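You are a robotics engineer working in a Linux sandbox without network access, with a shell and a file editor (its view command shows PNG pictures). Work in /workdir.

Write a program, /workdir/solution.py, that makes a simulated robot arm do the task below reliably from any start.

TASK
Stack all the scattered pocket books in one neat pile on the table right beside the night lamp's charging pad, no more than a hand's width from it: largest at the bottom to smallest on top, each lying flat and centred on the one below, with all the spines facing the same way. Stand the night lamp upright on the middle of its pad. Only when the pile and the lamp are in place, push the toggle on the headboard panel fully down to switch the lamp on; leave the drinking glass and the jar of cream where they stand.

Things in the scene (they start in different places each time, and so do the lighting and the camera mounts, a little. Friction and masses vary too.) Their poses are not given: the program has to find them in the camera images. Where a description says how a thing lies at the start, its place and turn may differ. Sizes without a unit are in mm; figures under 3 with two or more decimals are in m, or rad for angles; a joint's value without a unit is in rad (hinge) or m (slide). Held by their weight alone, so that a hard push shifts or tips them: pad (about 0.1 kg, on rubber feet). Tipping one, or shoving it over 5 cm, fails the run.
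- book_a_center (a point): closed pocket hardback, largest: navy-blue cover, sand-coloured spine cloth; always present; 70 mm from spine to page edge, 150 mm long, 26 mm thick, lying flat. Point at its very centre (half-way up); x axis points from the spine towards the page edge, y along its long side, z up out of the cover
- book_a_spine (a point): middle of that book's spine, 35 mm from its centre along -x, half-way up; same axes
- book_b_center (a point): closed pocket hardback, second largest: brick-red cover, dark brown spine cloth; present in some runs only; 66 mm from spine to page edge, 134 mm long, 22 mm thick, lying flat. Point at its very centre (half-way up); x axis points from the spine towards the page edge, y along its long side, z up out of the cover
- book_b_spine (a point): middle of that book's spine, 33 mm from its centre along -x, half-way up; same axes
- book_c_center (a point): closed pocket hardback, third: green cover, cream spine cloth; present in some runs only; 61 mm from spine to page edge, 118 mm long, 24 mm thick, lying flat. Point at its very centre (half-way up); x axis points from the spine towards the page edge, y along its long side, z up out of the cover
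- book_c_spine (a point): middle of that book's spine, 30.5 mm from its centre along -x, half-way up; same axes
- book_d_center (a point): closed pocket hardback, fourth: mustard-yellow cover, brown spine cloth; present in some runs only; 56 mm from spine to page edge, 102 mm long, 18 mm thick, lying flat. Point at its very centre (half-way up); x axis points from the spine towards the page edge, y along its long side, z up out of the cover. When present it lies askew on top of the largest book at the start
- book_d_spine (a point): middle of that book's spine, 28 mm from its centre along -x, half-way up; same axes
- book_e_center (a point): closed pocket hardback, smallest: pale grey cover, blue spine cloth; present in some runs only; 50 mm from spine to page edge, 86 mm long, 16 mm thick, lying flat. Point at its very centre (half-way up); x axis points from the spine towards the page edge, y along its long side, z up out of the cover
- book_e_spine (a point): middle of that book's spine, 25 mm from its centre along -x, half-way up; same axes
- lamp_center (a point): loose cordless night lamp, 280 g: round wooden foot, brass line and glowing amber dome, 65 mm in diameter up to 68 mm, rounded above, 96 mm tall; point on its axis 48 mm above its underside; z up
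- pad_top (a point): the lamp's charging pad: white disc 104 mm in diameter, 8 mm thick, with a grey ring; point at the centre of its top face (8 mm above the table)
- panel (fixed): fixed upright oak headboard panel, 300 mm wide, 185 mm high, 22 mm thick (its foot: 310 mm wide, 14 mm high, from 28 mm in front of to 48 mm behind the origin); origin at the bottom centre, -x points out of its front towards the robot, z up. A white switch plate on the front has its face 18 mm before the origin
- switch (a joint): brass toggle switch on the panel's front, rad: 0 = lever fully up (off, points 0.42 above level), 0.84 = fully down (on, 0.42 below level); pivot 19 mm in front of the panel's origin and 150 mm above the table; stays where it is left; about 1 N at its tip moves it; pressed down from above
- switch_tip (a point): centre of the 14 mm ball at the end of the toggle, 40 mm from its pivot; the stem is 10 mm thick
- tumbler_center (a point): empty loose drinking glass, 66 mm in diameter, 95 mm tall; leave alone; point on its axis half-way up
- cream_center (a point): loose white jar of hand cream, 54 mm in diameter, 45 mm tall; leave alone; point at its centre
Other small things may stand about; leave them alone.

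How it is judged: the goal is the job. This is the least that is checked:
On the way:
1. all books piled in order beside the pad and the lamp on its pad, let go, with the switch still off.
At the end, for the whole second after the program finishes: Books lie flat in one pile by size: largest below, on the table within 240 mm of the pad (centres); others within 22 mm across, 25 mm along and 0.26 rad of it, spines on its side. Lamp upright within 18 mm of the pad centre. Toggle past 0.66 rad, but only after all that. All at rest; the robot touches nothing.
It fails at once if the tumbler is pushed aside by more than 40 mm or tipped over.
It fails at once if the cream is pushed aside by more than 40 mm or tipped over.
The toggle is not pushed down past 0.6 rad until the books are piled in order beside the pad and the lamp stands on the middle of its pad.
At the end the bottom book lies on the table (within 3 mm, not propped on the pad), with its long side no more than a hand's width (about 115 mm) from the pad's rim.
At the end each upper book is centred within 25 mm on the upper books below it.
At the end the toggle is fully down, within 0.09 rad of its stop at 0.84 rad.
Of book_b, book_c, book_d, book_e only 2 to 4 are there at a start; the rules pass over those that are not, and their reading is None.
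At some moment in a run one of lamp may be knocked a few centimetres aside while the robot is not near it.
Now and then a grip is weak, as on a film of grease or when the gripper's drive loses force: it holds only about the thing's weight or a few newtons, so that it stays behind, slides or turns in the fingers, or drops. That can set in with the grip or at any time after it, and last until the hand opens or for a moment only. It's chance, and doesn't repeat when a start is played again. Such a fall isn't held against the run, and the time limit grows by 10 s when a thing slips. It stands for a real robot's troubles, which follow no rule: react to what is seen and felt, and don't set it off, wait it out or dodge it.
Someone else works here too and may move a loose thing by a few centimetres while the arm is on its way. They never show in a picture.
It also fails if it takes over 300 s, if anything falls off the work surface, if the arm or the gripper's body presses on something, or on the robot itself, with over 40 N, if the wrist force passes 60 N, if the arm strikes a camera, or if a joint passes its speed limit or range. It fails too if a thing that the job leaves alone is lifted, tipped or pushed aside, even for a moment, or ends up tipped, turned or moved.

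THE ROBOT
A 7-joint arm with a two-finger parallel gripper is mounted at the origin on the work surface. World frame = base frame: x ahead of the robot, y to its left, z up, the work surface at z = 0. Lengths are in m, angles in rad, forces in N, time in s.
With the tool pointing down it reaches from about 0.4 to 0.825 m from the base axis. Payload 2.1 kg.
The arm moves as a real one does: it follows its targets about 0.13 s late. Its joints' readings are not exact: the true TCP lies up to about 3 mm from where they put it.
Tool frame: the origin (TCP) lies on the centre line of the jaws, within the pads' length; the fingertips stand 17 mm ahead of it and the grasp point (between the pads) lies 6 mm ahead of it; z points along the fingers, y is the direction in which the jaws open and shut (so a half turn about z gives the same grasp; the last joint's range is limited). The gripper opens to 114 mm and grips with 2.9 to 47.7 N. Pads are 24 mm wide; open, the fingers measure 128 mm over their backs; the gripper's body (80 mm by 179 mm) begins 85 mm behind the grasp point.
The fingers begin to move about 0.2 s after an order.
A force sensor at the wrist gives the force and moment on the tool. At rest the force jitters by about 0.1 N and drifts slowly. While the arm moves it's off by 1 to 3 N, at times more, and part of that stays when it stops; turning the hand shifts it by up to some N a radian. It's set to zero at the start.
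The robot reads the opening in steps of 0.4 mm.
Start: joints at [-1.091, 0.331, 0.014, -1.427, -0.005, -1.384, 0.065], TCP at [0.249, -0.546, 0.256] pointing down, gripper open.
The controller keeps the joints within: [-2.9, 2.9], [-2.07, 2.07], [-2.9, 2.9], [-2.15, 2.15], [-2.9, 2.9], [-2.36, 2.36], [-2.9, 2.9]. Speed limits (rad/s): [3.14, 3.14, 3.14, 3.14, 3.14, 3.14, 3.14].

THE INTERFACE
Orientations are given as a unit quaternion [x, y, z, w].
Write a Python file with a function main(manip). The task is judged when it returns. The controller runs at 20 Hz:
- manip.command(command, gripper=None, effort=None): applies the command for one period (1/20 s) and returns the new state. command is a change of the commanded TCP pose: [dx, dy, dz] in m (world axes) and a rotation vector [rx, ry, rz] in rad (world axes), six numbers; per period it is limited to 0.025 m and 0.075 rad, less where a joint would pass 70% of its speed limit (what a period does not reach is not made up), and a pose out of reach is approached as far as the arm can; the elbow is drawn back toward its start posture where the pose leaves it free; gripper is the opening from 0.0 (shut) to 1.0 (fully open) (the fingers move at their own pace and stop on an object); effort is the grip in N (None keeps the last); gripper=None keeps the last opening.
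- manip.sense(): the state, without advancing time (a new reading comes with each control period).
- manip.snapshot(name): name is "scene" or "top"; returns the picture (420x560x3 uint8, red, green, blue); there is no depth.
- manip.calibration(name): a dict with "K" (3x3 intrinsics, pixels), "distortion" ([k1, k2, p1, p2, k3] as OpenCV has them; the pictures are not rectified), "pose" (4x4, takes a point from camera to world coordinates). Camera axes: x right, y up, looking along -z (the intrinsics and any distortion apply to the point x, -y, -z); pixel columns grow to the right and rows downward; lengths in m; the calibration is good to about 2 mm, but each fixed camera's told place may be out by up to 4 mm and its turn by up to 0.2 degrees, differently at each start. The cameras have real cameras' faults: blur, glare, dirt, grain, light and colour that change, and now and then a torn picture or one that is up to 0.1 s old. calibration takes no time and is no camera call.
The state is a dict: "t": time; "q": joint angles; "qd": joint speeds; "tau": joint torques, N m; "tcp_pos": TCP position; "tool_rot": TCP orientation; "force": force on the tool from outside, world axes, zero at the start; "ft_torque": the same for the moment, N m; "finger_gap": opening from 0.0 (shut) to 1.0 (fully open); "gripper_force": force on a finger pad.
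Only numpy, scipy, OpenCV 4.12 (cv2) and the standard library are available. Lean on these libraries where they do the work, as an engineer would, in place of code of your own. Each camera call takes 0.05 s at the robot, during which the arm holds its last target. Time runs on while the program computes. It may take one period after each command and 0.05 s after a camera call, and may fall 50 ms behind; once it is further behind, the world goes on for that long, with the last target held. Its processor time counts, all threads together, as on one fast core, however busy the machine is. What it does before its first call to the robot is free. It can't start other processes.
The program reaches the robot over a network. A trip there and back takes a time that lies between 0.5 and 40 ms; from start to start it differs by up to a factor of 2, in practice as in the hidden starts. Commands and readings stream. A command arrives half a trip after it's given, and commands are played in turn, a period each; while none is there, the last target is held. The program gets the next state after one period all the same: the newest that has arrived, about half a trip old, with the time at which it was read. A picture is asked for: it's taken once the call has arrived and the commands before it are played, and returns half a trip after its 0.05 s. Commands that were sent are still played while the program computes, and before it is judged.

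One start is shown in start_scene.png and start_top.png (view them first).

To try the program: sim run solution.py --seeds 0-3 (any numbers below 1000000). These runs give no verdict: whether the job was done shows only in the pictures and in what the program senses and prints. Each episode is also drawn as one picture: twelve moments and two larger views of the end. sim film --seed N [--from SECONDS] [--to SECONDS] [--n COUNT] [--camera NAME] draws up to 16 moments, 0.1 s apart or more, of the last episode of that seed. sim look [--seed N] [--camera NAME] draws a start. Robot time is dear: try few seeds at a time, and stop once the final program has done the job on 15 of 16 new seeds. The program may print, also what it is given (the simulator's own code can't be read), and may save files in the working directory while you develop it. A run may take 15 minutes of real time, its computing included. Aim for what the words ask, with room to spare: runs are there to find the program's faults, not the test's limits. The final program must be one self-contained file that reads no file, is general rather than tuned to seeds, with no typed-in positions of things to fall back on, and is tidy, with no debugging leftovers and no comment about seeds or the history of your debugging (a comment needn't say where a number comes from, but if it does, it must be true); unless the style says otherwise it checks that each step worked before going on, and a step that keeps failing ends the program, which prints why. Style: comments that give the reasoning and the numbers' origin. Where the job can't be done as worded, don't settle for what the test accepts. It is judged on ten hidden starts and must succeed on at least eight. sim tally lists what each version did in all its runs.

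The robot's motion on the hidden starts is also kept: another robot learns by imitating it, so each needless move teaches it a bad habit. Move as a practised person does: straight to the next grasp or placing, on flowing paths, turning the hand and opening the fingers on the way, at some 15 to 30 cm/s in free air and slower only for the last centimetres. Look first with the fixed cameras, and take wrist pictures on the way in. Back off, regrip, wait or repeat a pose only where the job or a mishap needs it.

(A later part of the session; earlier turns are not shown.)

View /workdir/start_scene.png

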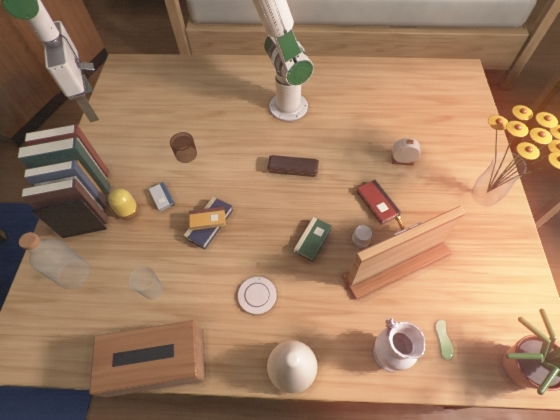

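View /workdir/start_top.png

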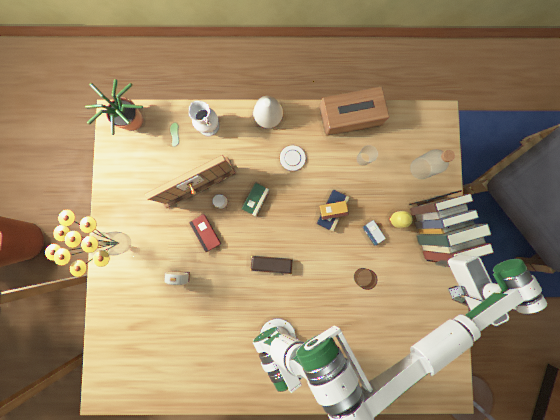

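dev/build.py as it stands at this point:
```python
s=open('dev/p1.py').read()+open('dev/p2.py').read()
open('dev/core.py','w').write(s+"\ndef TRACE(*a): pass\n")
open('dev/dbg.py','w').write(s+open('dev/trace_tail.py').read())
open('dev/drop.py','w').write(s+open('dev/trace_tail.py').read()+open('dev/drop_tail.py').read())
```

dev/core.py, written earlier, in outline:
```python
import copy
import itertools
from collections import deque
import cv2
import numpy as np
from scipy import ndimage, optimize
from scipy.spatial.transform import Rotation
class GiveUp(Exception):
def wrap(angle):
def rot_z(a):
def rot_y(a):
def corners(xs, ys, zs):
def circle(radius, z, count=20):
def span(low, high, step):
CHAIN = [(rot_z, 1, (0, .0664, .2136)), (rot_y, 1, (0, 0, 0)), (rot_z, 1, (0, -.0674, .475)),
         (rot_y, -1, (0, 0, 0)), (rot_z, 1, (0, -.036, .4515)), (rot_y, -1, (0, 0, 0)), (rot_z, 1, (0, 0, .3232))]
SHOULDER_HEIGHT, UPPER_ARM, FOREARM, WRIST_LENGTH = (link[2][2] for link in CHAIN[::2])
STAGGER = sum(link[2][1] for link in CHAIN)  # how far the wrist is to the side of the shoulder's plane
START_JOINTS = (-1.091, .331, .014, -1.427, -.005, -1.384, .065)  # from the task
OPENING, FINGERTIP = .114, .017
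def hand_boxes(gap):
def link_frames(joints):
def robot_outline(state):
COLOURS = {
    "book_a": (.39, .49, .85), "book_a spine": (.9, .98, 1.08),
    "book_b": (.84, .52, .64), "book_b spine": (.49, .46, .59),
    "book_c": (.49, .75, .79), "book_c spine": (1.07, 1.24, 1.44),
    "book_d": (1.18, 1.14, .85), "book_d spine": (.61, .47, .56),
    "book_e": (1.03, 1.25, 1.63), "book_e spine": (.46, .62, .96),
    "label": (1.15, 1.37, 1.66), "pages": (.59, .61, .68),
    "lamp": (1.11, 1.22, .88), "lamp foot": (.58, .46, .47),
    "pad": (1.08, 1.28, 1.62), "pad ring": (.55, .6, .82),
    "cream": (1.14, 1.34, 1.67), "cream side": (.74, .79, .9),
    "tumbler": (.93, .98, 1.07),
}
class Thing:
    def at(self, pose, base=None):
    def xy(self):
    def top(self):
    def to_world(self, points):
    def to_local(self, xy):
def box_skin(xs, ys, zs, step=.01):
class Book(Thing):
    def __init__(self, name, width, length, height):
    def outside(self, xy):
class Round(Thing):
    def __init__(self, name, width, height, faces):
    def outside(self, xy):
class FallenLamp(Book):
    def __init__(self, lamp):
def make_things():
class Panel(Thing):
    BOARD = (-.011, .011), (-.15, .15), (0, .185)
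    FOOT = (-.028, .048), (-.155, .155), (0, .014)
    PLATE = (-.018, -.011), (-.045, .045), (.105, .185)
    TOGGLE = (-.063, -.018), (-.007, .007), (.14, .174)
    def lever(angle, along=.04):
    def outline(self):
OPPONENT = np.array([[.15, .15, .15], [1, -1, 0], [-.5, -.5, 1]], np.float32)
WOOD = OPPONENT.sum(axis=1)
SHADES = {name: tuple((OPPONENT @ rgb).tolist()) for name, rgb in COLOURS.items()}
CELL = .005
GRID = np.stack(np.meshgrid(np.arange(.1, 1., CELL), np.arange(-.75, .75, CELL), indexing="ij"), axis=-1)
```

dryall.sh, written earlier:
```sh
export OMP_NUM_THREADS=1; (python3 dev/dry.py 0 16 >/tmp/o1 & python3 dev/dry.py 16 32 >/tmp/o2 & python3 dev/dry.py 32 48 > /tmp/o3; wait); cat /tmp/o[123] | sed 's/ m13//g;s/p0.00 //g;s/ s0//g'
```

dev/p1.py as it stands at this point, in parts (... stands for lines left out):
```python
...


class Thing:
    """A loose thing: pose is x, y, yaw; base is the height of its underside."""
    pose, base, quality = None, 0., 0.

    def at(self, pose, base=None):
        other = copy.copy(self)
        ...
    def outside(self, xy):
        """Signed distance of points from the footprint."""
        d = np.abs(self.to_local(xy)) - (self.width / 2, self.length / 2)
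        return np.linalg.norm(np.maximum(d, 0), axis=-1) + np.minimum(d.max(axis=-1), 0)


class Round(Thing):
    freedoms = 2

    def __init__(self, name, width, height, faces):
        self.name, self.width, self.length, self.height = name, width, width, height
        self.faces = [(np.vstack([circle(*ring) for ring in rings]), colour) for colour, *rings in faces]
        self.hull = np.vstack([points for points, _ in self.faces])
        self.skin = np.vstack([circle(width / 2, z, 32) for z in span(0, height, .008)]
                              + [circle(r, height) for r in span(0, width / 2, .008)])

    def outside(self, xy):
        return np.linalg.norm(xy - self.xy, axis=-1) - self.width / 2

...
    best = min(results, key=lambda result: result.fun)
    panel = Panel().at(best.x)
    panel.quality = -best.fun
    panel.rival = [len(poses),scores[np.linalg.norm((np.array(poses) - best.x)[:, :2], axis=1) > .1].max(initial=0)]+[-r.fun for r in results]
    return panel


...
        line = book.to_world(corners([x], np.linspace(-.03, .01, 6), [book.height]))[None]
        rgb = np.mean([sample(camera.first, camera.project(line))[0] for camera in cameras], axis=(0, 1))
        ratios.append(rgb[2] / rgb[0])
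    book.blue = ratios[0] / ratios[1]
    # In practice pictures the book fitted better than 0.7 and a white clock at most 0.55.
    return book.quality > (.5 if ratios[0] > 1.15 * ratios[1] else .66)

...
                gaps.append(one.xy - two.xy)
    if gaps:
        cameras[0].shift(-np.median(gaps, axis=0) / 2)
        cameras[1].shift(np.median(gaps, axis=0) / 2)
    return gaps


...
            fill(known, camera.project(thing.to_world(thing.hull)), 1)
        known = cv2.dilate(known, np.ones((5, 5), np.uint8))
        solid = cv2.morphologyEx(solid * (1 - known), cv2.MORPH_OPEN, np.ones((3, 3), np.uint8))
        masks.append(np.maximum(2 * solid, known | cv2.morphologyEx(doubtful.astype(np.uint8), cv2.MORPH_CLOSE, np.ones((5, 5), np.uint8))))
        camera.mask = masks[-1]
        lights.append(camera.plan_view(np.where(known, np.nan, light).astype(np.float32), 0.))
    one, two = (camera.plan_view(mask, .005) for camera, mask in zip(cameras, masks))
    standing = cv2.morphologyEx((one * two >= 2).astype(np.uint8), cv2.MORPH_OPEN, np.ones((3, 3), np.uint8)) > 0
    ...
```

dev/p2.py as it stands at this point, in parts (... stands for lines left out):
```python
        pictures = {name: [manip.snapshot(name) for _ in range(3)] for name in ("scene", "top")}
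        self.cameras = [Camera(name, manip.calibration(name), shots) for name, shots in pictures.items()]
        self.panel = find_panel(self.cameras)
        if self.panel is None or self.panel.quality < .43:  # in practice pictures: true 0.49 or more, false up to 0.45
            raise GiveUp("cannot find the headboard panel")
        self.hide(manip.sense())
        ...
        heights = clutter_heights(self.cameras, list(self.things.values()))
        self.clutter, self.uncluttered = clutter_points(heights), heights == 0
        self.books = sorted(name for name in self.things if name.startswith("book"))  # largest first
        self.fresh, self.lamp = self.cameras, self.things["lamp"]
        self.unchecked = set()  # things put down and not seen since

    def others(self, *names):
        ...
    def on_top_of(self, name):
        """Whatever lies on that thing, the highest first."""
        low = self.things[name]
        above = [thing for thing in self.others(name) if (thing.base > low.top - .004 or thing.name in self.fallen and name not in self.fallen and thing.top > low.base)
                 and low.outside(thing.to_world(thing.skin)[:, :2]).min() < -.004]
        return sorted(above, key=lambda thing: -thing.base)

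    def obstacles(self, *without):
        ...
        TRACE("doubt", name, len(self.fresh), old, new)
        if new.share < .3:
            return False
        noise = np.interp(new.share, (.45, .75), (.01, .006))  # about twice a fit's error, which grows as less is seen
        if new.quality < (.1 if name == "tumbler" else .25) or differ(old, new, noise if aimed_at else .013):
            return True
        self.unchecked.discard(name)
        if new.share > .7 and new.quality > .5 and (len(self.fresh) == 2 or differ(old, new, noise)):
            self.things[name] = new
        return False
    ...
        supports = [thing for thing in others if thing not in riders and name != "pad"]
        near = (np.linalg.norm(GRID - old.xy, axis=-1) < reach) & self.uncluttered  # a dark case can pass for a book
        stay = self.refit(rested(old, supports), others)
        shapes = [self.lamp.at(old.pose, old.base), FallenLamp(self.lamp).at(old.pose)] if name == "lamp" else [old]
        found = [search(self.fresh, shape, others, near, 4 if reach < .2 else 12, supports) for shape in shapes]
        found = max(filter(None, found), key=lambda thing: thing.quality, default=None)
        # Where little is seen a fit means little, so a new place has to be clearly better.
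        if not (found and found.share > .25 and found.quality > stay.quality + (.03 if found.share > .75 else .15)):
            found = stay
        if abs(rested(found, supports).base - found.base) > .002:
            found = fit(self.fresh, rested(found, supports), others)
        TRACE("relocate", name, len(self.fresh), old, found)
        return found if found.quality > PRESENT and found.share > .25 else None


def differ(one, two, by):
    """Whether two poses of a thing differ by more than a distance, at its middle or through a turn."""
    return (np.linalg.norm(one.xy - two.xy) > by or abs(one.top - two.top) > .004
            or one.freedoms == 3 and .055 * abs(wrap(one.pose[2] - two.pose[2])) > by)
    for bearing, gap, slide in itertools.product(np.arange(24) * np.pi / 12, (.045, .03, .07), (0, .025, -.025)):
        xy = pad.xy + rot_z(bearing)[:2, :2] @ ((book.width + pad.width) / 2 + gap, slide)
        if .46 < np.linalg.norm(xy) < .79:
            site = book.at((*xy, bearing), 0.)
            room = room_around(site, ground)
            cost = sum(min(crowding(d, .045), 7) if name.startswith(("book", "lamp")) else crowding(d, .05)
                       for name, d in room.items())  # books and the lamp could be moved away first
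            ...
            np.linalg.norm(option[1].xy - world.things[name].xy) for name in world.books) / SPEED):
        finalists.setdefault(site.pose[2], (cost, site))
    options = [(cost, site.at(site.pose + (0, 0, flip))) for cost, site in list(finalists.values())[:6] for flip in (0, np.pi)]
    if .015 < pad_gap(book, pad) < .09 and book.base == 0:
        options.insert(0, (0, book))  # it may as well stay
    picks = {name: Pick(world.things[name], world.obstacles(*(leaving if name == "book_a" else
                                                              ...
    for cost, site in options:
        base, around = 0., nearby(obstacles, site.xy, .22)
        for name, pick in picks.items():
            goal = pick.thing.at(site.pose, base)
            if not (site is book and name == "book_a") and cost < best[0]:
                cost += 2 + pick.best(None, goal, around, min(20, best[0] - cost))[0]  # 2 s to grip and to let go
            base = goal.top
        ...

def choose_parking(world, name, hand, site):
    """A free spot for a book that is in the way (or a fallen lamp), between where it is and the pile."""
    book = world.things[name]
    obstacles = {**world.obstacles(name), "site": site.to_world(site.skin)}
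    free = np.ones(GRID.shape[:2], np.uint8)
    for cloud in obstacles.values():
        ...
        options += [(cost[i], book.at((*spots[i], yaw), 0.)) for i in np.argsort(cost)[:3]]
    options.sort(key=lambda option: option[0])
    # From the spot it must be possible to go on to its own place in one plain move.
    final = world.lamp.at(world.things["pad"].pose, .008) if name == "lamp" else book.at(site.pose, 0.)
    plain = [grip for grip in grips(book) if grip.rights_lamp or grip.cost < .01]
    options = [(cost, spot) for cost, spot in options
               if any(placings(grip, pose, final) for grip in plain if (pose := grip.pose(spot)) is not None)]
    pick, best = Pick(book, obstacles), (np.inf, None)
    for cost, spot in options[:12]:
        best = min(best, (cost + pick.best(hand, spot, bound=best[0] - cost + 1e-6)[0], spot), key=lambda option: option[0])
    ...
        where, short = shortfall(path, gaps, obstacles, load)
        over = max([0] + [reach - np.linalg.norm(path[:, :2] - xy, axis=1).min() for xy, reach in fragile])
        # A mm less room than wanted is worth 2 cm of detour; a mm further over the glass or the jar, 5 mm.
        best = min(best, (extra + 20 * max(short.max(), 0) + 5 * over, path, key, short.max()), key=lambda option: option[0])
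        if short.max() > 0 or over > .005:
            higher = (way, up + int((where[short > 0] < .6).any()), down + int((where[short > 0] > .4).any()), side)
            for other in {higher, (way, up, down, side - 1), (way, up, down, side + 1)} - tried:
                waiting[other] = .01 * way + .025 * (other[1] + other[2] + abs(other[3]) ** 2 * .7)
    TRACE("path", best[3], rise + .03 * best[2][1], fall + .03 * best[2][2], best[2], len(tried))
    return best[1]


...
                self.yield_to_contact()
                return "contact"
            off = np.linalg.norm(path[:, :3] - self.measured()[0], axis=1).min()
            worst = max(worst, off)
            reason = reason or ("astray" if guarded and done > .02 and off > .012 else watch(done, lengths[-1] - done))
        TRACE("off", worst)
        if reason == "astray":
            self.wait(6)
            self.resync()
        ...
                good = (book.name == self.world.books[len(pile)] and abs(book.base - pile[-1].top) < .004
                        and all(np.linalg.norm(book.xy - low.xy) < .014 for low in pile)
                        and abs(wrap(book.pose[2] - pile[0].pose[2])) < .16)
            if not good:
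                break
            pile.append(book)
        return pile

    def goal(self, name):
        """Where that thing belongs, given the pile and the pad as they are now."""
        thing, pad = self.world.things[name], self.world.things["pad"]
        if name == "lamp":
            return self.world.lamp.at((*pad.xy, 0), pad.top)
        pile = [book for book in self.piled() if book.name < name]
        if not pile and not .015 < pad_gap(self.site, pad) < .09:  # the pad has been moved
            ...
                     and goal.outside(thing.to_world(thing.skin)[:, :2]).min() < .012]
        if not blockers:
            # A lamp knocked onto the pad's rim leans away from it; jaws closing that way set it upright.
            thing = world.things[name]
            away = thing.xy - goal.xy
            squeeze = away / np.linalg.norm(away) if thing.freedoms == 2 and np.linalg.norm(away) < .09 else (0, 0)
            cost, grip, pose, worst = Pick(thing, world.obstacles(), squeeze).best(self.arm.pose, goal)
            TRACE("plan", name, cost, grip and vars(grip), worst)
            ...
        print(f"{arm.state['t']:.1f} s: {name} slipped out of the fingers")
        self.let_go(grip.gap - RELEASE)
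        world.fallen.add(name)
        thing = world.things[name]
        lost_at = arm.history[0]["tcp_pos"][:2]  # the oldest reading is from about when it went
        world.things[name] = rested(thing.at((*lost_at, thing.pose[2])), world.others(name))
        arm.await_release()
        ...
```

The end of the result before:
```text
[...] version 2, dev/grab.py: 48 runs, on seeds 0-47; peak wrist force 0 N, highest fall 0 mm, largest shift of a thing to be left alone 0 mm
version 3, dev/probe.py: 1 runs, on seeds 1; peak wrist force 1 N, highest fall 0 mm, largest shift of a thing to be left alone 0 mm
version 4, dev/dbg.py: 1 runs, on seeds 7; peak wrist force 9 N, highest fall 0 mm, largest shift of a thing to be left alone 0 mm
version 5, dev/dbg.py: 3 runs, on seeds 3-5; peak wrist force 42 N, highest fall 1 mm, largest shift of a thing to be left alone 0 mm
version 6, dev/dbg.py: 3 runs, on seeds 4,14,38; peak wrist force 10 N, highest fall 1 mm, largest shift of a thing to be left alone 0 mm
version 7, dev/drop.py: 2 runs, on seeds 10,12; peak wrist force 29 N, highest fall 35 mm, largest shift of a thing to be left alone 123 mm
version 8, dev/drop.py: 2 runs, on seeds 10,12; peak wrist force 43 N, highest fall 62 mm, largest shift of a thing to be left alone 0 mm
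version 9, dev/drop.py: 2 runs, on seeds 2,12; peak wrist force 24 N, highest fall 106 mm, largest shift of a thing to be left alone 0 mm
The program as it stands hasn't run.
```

View /tmp/a.png

View /workdir/pics/film_63_12.png

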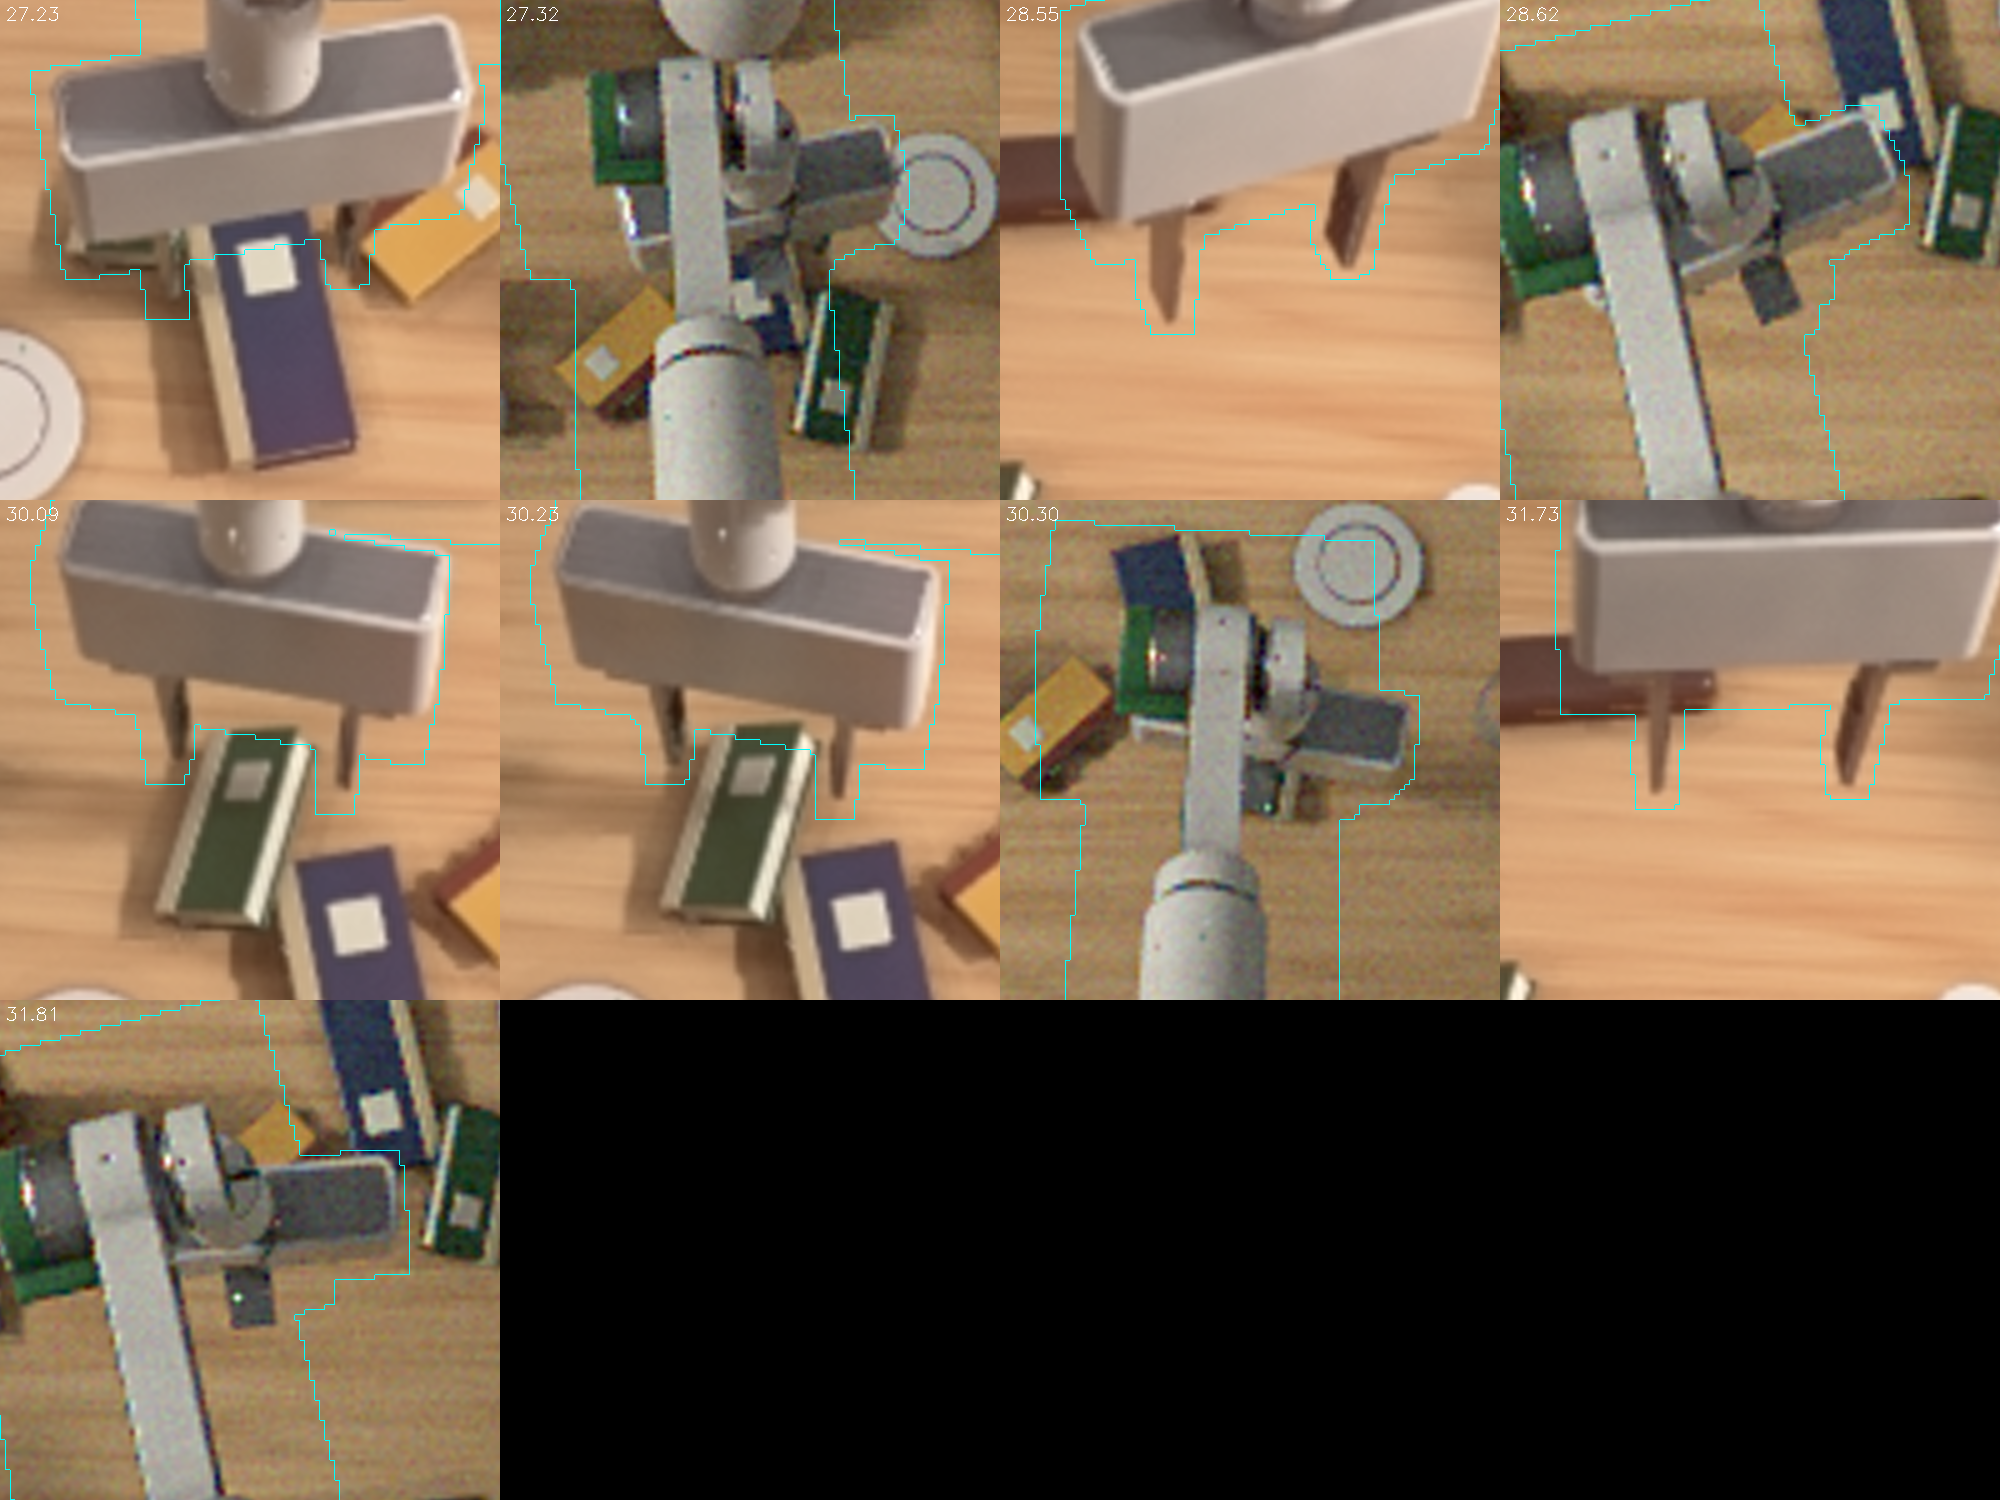

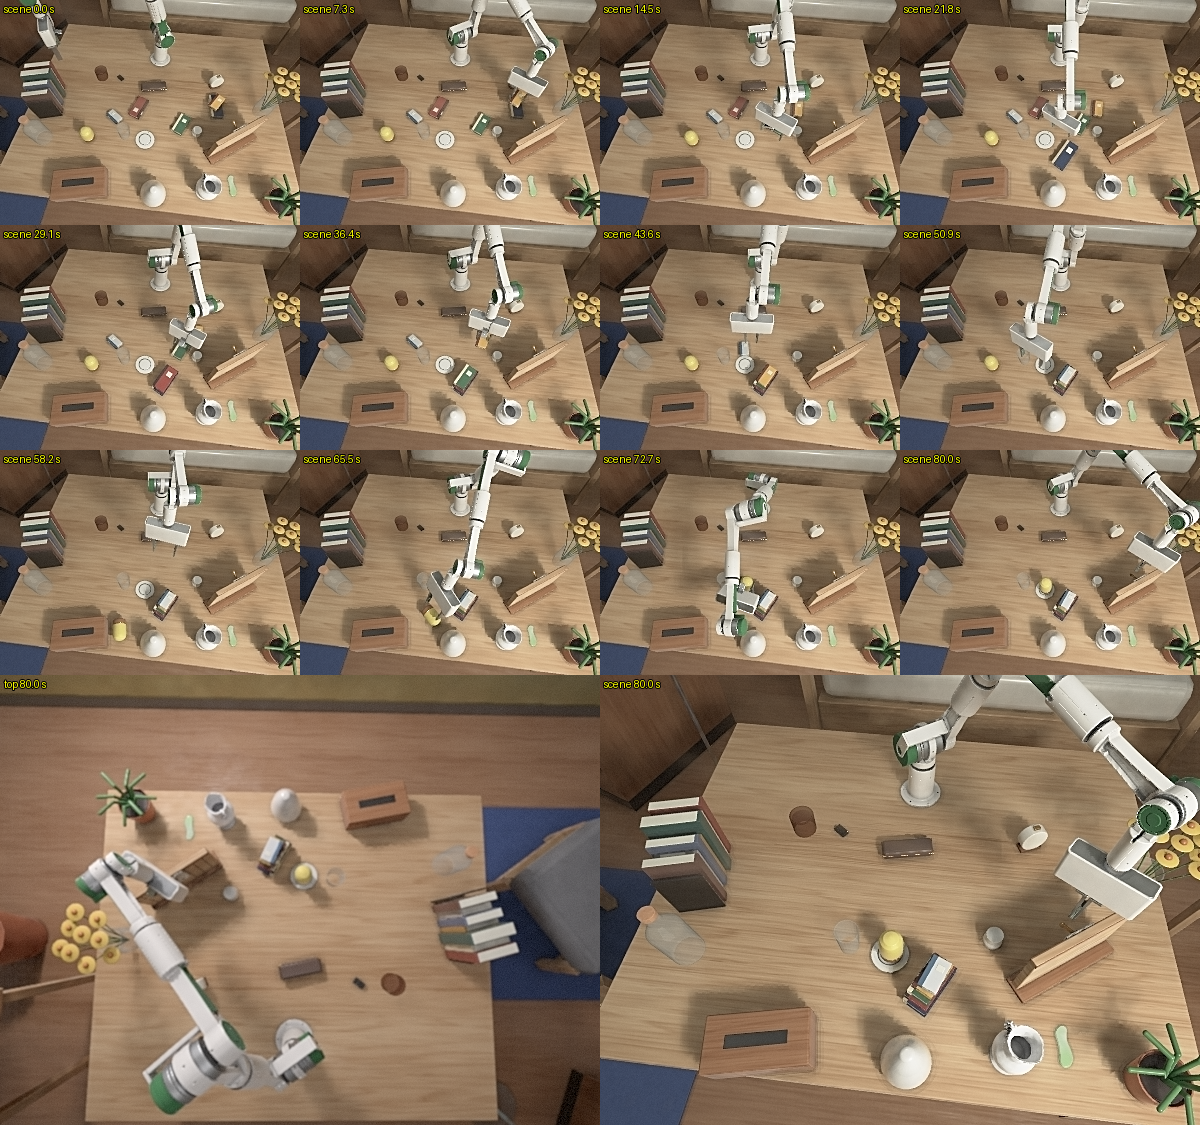

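```bash
cd /workdir; export OMP_NUM_THREADS=1; cp dev/p1.py dev/p1.bak; cp dev/p2.py dev/p2.bak
cat > /tmp/ed.py <<'EOF'
def sub(path, pairs):
    s=open(path).read()
    for a,b in pairs:
        assert s.count(a)==1,(s.count(a),a)
        s=s.replace(a,b)
    open(path,'w').write(s)
EOF
cat > /tmp/e1.py <<'EOF'
import sys;sys.path.insert(0,'/tmp')
from ed import sub
sub('dev/p1.py',[
('''    """A loose thing: pose is x, y, yaw; base is the height of its underside."""
    pose, base, quality = None, 0., 0.
''','''    """A thing on the table: pose is x, y, yaw; base is the height of its underside."""
    pose, base, leans = None, 0., False
    quality = share = 0.  # of its last fit to the pictures
'''),
('''        return np.linalg.norm(np.maximum(d, 0), axis=-1) + np.minimum(d.max(axis=-1), 0)

''','''        return np.linalg.norm(np.maximum(d, 0), axis=-1) + np.minimum(d.max(axis=-1), 0)

    def leaning(self):
        """The book with each edge in turn raised by 15 or 30 mm, as when it has fallen against a neighbour."""
        for axis, lift in itertools.product(([1 / self.length, 0, 0], [0, 1 / self.width, 0]), (.015, -.015, .03, -.03)):
            other, turn = copy.copy(self), Rotation.from_rotvec(np.multiply(axis, lift))
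            hull = turn.apply(self.hull)
            offset = (*hull[:, :2].mean(axis=0), hull[:, 2].min())
            other.hull, other.skin = hull - offset, turn.apply(self.skin) - offset
            other.faces = [(turn.apply(face) - offset, colour) for face, colour in self.faces]
            other.height, other.leans = np.ptp(hull[:, 2]), True
            yield other

'''),
('''    panel.rival = [len(poses),scores[np.linalg.norm((np.array(poses) - best.x)[:, :2], axis=1) > .1].max(initial=0)]+[-r.fun for r in results]
''',''),
('''    book.blue = ratios[0] / ratios[1]
''',''),
('''        cameras[1].shift(np.median(gaps, axis=0) / 2)
    return gaps
''','''        cameras[1].shift(np.median(gaps, axis=0) / 2)
'''),
('''        masks.append(np.maximum(2 * solid, known | cv2.morphologyEx(doubtful.astype(np.uint8), cv2.MORPH_CLOSE, np.ones((5, 5), np.uint8))))
        camera.mask = masks[-1]
''','''        doubtful = cv2.morphologyEx(doubtful.astype(np.uint8), cv2.MORPH_CLOSE, np.ones((5, 5), np.uint8))
        masks.append(np.maximum(2 * solid, known | doubtful))
'''),
])
sub('dev/p2.py',[
('''        self.fresh, self.lamp = self.cameras, self.things["lamp"]
''','''        self.shapes = make_things()  # each as it is when flat or upright
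        self.fresh = self.cameras  # those with a new picture
'''),
('''        if self.panel is None or self.panel.quality < .43:  # in practice pictures: true 0.49 or more, false up to 0.45''',
 '''        if self.panel is None or self.panel.quality < .43:  # it scored 0.49 or more in practice pictures'''),
('''        above = [thing for thing in self.others(name) if (thing.base > low.top - .004 or thing.name in self.fallen and name not in self.fallen and thing.top > low.base)
                 and low.outside(thing.to_world(thing.skin)[:, :2]).min() < -.004]
''','''        leaners = set() if name in self.fallen else self.fallen
        above = [thing for thing in self.others(name)
                 if (thing.base > low.top - .004 or thing.name in leaners and thing.top > low.base)
                 and low.outside(thing.to_world(thing.skin)[:, :2]).min() < -.004]
'''),
('''        noise = np.interp(new.share, (.45, .75), (.01, .006))  # about twice a fit's error, which grows as less is seen
        if new.quality < (.1 if name == "tumbler" else .25) or differ(old, new, noise if aimed_at else .013):
            return True
''','''        noise = np.interp(new.share, (.45, .75), (.01, .006))  # about twice a fit's error, which grows as less is seen
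        vague = name == "tumbler" or name in self.fallen  # glass, or a thing at an odd angle, never fits well
        if new.quality < (.1 if vague else .25) or differ(old, new, noise if aimed_at and not vague else .013):
            return True
'''),
('''        shapes = [self.lamp.at(old.pose, old.base), FallenLamp(self.lamp).at(old.pose)] if name == "lamp" else [old]
''','''        shapes = [self.shapes[name].at(old.pose, old.base)]
        if name == "lamp":
            shapes.append(FallenLamp(shapes[0]).at(old.pose))
'''),
('''            found = fit(self.fresh, rested(found, supports), others)
''','''            found = fit(self.fresh, rested(found, supports), others)
        if name in self.books and name in self.fallen and found.share > .6 and .1 < found.quality < .55:
            guesses = [fit(self.fresh, shape.at(found.pose + (0, 0, flip), found.base), others, (1.6,))
                       for shape in shapes[0].leaning() for flip in (0, np.pi)]
            aslant = fit(self.fresh, max(guesses, key=lambda thing: thing.quality), others)
            found = aslant if aslant.quality > found.quality + .1 else found
'''),
('''            goal = pick.thing.at(site.pose, base)
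''','''            goal = world.shapes[name].at(site.pose, base)
'''),
('''            site = book.at((*xy, bearing), 0.)
''','''            site = world.shapes["book_a"].at((*xy, bearing))
'''),
('''    if .015 < pad_gap(book, pad) < .09 and book.base == 0:''','''    if .015 < pad_gap(book, pad) < .09 and book.base == 0 and not book.leans:'''),
('''    book = world.things[name]
    obstacles = {**world.obstacles(name), "site"''','''    thing = world.things[name]
    book = (world.shapes[name] if thing.leans else thing).at(thing.pose)
    obstacles = {**world.obstacles(name), "site"'''),
('''    final = world.lamp.at(world.things["pad"].pose, .008) if name == "lamp" else book.at(site.pose, 0.)''',
 '''    pad = world.things["pad"]
    final = world.shapes[name].at(*((pad.pose, pad.top) if name == "lamp" else (site.pose, 0.)))'''),
('''    pick, best = Pick(book, obstacles), (np.inf, None)''','''    pick, best = Pick(thing, obstacles), (np.inf, None)'''),
('''            if not good:
                break''','''            if not good or book.leans:
                break'''),
('''        thing, pad = self.world.things[name], self.world.things["pad"]
        if name == "lamp":
            return self.world.lamp.at((*pad.xy, 0), pad.top)''','''        thing, pad = self.world.shapes[name], self.world.things["pad"]
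        if name == "lamp":
            return thing.at((*pad.xy, 0), pad.top)'''),
('''        worst = 0
''',''),
('''            worst = max(worst, off)
''',''),
('''        TRACE("off", worst)
''',''),
('''        best = min(best, (extra + 20 * max(short.max(), 0) + 5 * over, path, key, short.max()), key=lambda option: option[0])''',
 '''        best = min(best, (extra + 20 * max(short.max(), 0) + 5 * over, path), key=lambda option: option[0])'''),
('''    TRACE("path", best[3], rise + .03 * best[2][1], fall + .03 * best[2][2], best[2], len(tried))
''','''    TRACE("path", best[0], len(tried))
'''),
])
EOF
python3 /tmp/e1.py && python3 dev/build.py
cat > dev/lean.py <<'EOF'
import sys;sys.path.insert(0,'dev')
from core import *
import pickle,time
LOG,pics,cal=pickle.load(open('runs/1664e065.pkl','rb'))
class M:
    i=0
    def snapshot(s,n):
        s.i+=1; assert pics[s.i-1][0]==n; return pics[s.i-1][2]
    def calibration(s,n): return cal[n]
    def sense(s): return pics[s.i-1][1]
m=M();w=World(m)
for e in LOG:
    if e[0]<28.9 and e[2] in('doubt','relocate'): w.things[e[3]]=w.shapes[e[3]].at(e[6][0],e[6][1])
w.fallen.add('book_c')
for t in (28.5,30.2,31.7):
    m.i=[i for i,p in enumerate(pics) if p[1]['t']>t][0]
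    w.look(pics[m.i][1]);t0=time.time();f=w.relocate('book_c');print(f.pose,f.quality,f.share,f.leans,f.height,time.time()-t0)
EOF
python3 dev/lean.py; cat dev/t1.py; cat dev/dryall.sh; grep -n "path\|rival\|blue" dev/dry.py
```

```text
[ 0.56822904 -0.05116253  1.39080898] 0.3622637817475738 1.0 False 0.024 0.28015708923339844
import sys,pickle,time
sys.path.insert(0,'dev')
from p1 import *
def load(s):
    d=pickle.load(open(f'data/s{s}.pkl','rb'))
    return d,[Camera(n,d[n+'_cal'],d[n]) for n in('scene','top')]
def perceive(s):
    d,cams=load(s); t0=time.time()
    panel=find_panel(cams); t1=time.time()
    for c in cams: c.hide(robot_outline(d['s'])+panel.outline())
    F=find_things(cams,panel); t2=time.time()
    gaps=align(cams,list(F.values()))
    for n in F: F[n]=fit(cams,F[n],[t for m,t in F.items() if m!=n])
    t3=time.time()
    H=clutter_heights(cams,list(F.values())); panel.H=H
    print('%2d'%s,' '.join('%s %s'%(n[-1] if 'book' in n else n[:3],'%.2f'%F[n].quality if n in F else '----') for n in make_things()),'pan %.2f'%panel.quality,'blue %.2f'%(F['book_e'].blue if 'book_e' in F else 0),(np.median(gaps,0)*1e3).round(1),(np.std(gaps,0)*1e3).round(1),'t',np.diff([t0,t1,t2,t3,time.time()]).round(2))
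    return d,cams,panel,list(F.values())
def draw(cams,panel,found,k=2):
    r=[]
    for c in cams:
        im=cv2.resize(np.clip(c.first,0,255).astype(np.uint8),None,fx=k,fy=k,interpolation=cv2.INTER_CUBIC)
        P=[t.to_world(f) for t in found for f,_ in (t.faces[2:4] if t.freedoms==3 else [(t.hull,0)])]+[panel.to_world(corners(*b[:2],b[2][1:])) for b in(Panel.BOARD,Panel.FOOT)]+[panel.to_world(np.array([Panel.lever(0),Panel.lever(0,0)]))]
        for p in P: cv2.polylines(im,[cv2.convexHull((((c.project(p)+.5)*k-.5)*16).astype(np.int32))],True,(255,0,255),1,cv2.LINE_AA,4)
        r.append(im[130*k:330*k,70*k:530*k] if c.name=='scene' else im[100*k:300*k,100*k:440*k])
    return np.hstack(r)
if __name__=='__main__':
    rows=[];res={}
    for s in range(int(sys.argv[1]),int(sys.argv[2])):
        d,cams,panel,found=perceive(s); rows.append(draw(cams,panel,found)); res[s]=(panel,found)
    hs=[]
    for p,f in res.values():
        h=cv2.applyColorMap((p.H/.3*255).clip(0,255).astype(np.uint8),cv2.COLORMAP_JET);h[p.H==0]=0
        for t in f: h[(t.outside(GRID)<0)&(p.H==0)]=160
        q=((p.to_world(Panel.skin)[:,:2]-GRID[0,0])/CELL).astype(int);h[q[:,0],q[:,1]]=255
        hs.append(h[::-1,::-1])
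    cv2.imwrite('/tmp/b.png',np.vstack([np.hstack(hs[i:i+6]) for i in range(0,len(hs)-5,6)]))
    pickle.dump(res,open('/tmp/res.pkl','wb'))
    cv2.imwrite('/tmp/a.png',np.vstack(rows[:5])[...,::-1])
export OMP_NUM_THREADS=1; (python3 dev/dry.py 0 16 >/tmp/o1 & python3 dev/dry.py 16 32 >/tmp/o2 & python3 dev/dry.py 32 48 > /tmp/o3; wait); cat /tmp/o[123] | sed 's/ m13//g;s/p0.00 //g;s/ s0//g'
2:import sys,pickle,time;sys.path.insert(0,'dev')
17:        p=plan_path(j.arm.pose,pose,(grip.gap,grip.gap),w.obstacles(),None,not out);T.append(time.process_time()-t);a=L[-1]
21:        q=plan_path(pose,place,(g.width,)*2,w.obstacles(),j.load);b=L[-1];T.append(time.process_time()-t)
23:        tot+=path_lengths(p)[-1]+path_lengths(q)[-1]
Traceback (most recent call last):
  File "/workdir/dev/lean.py", line 17, in <module>
    w.look(pics[m.i][1]);t0=time.time();f=w.relocate('book_c');print(f.pose,f.quality,f.share,f.leans,f.height,time.time()-t0)
                                                                     ^^^^^^
AttributeError: 'NoneType' object has no attribute 'pose'
```

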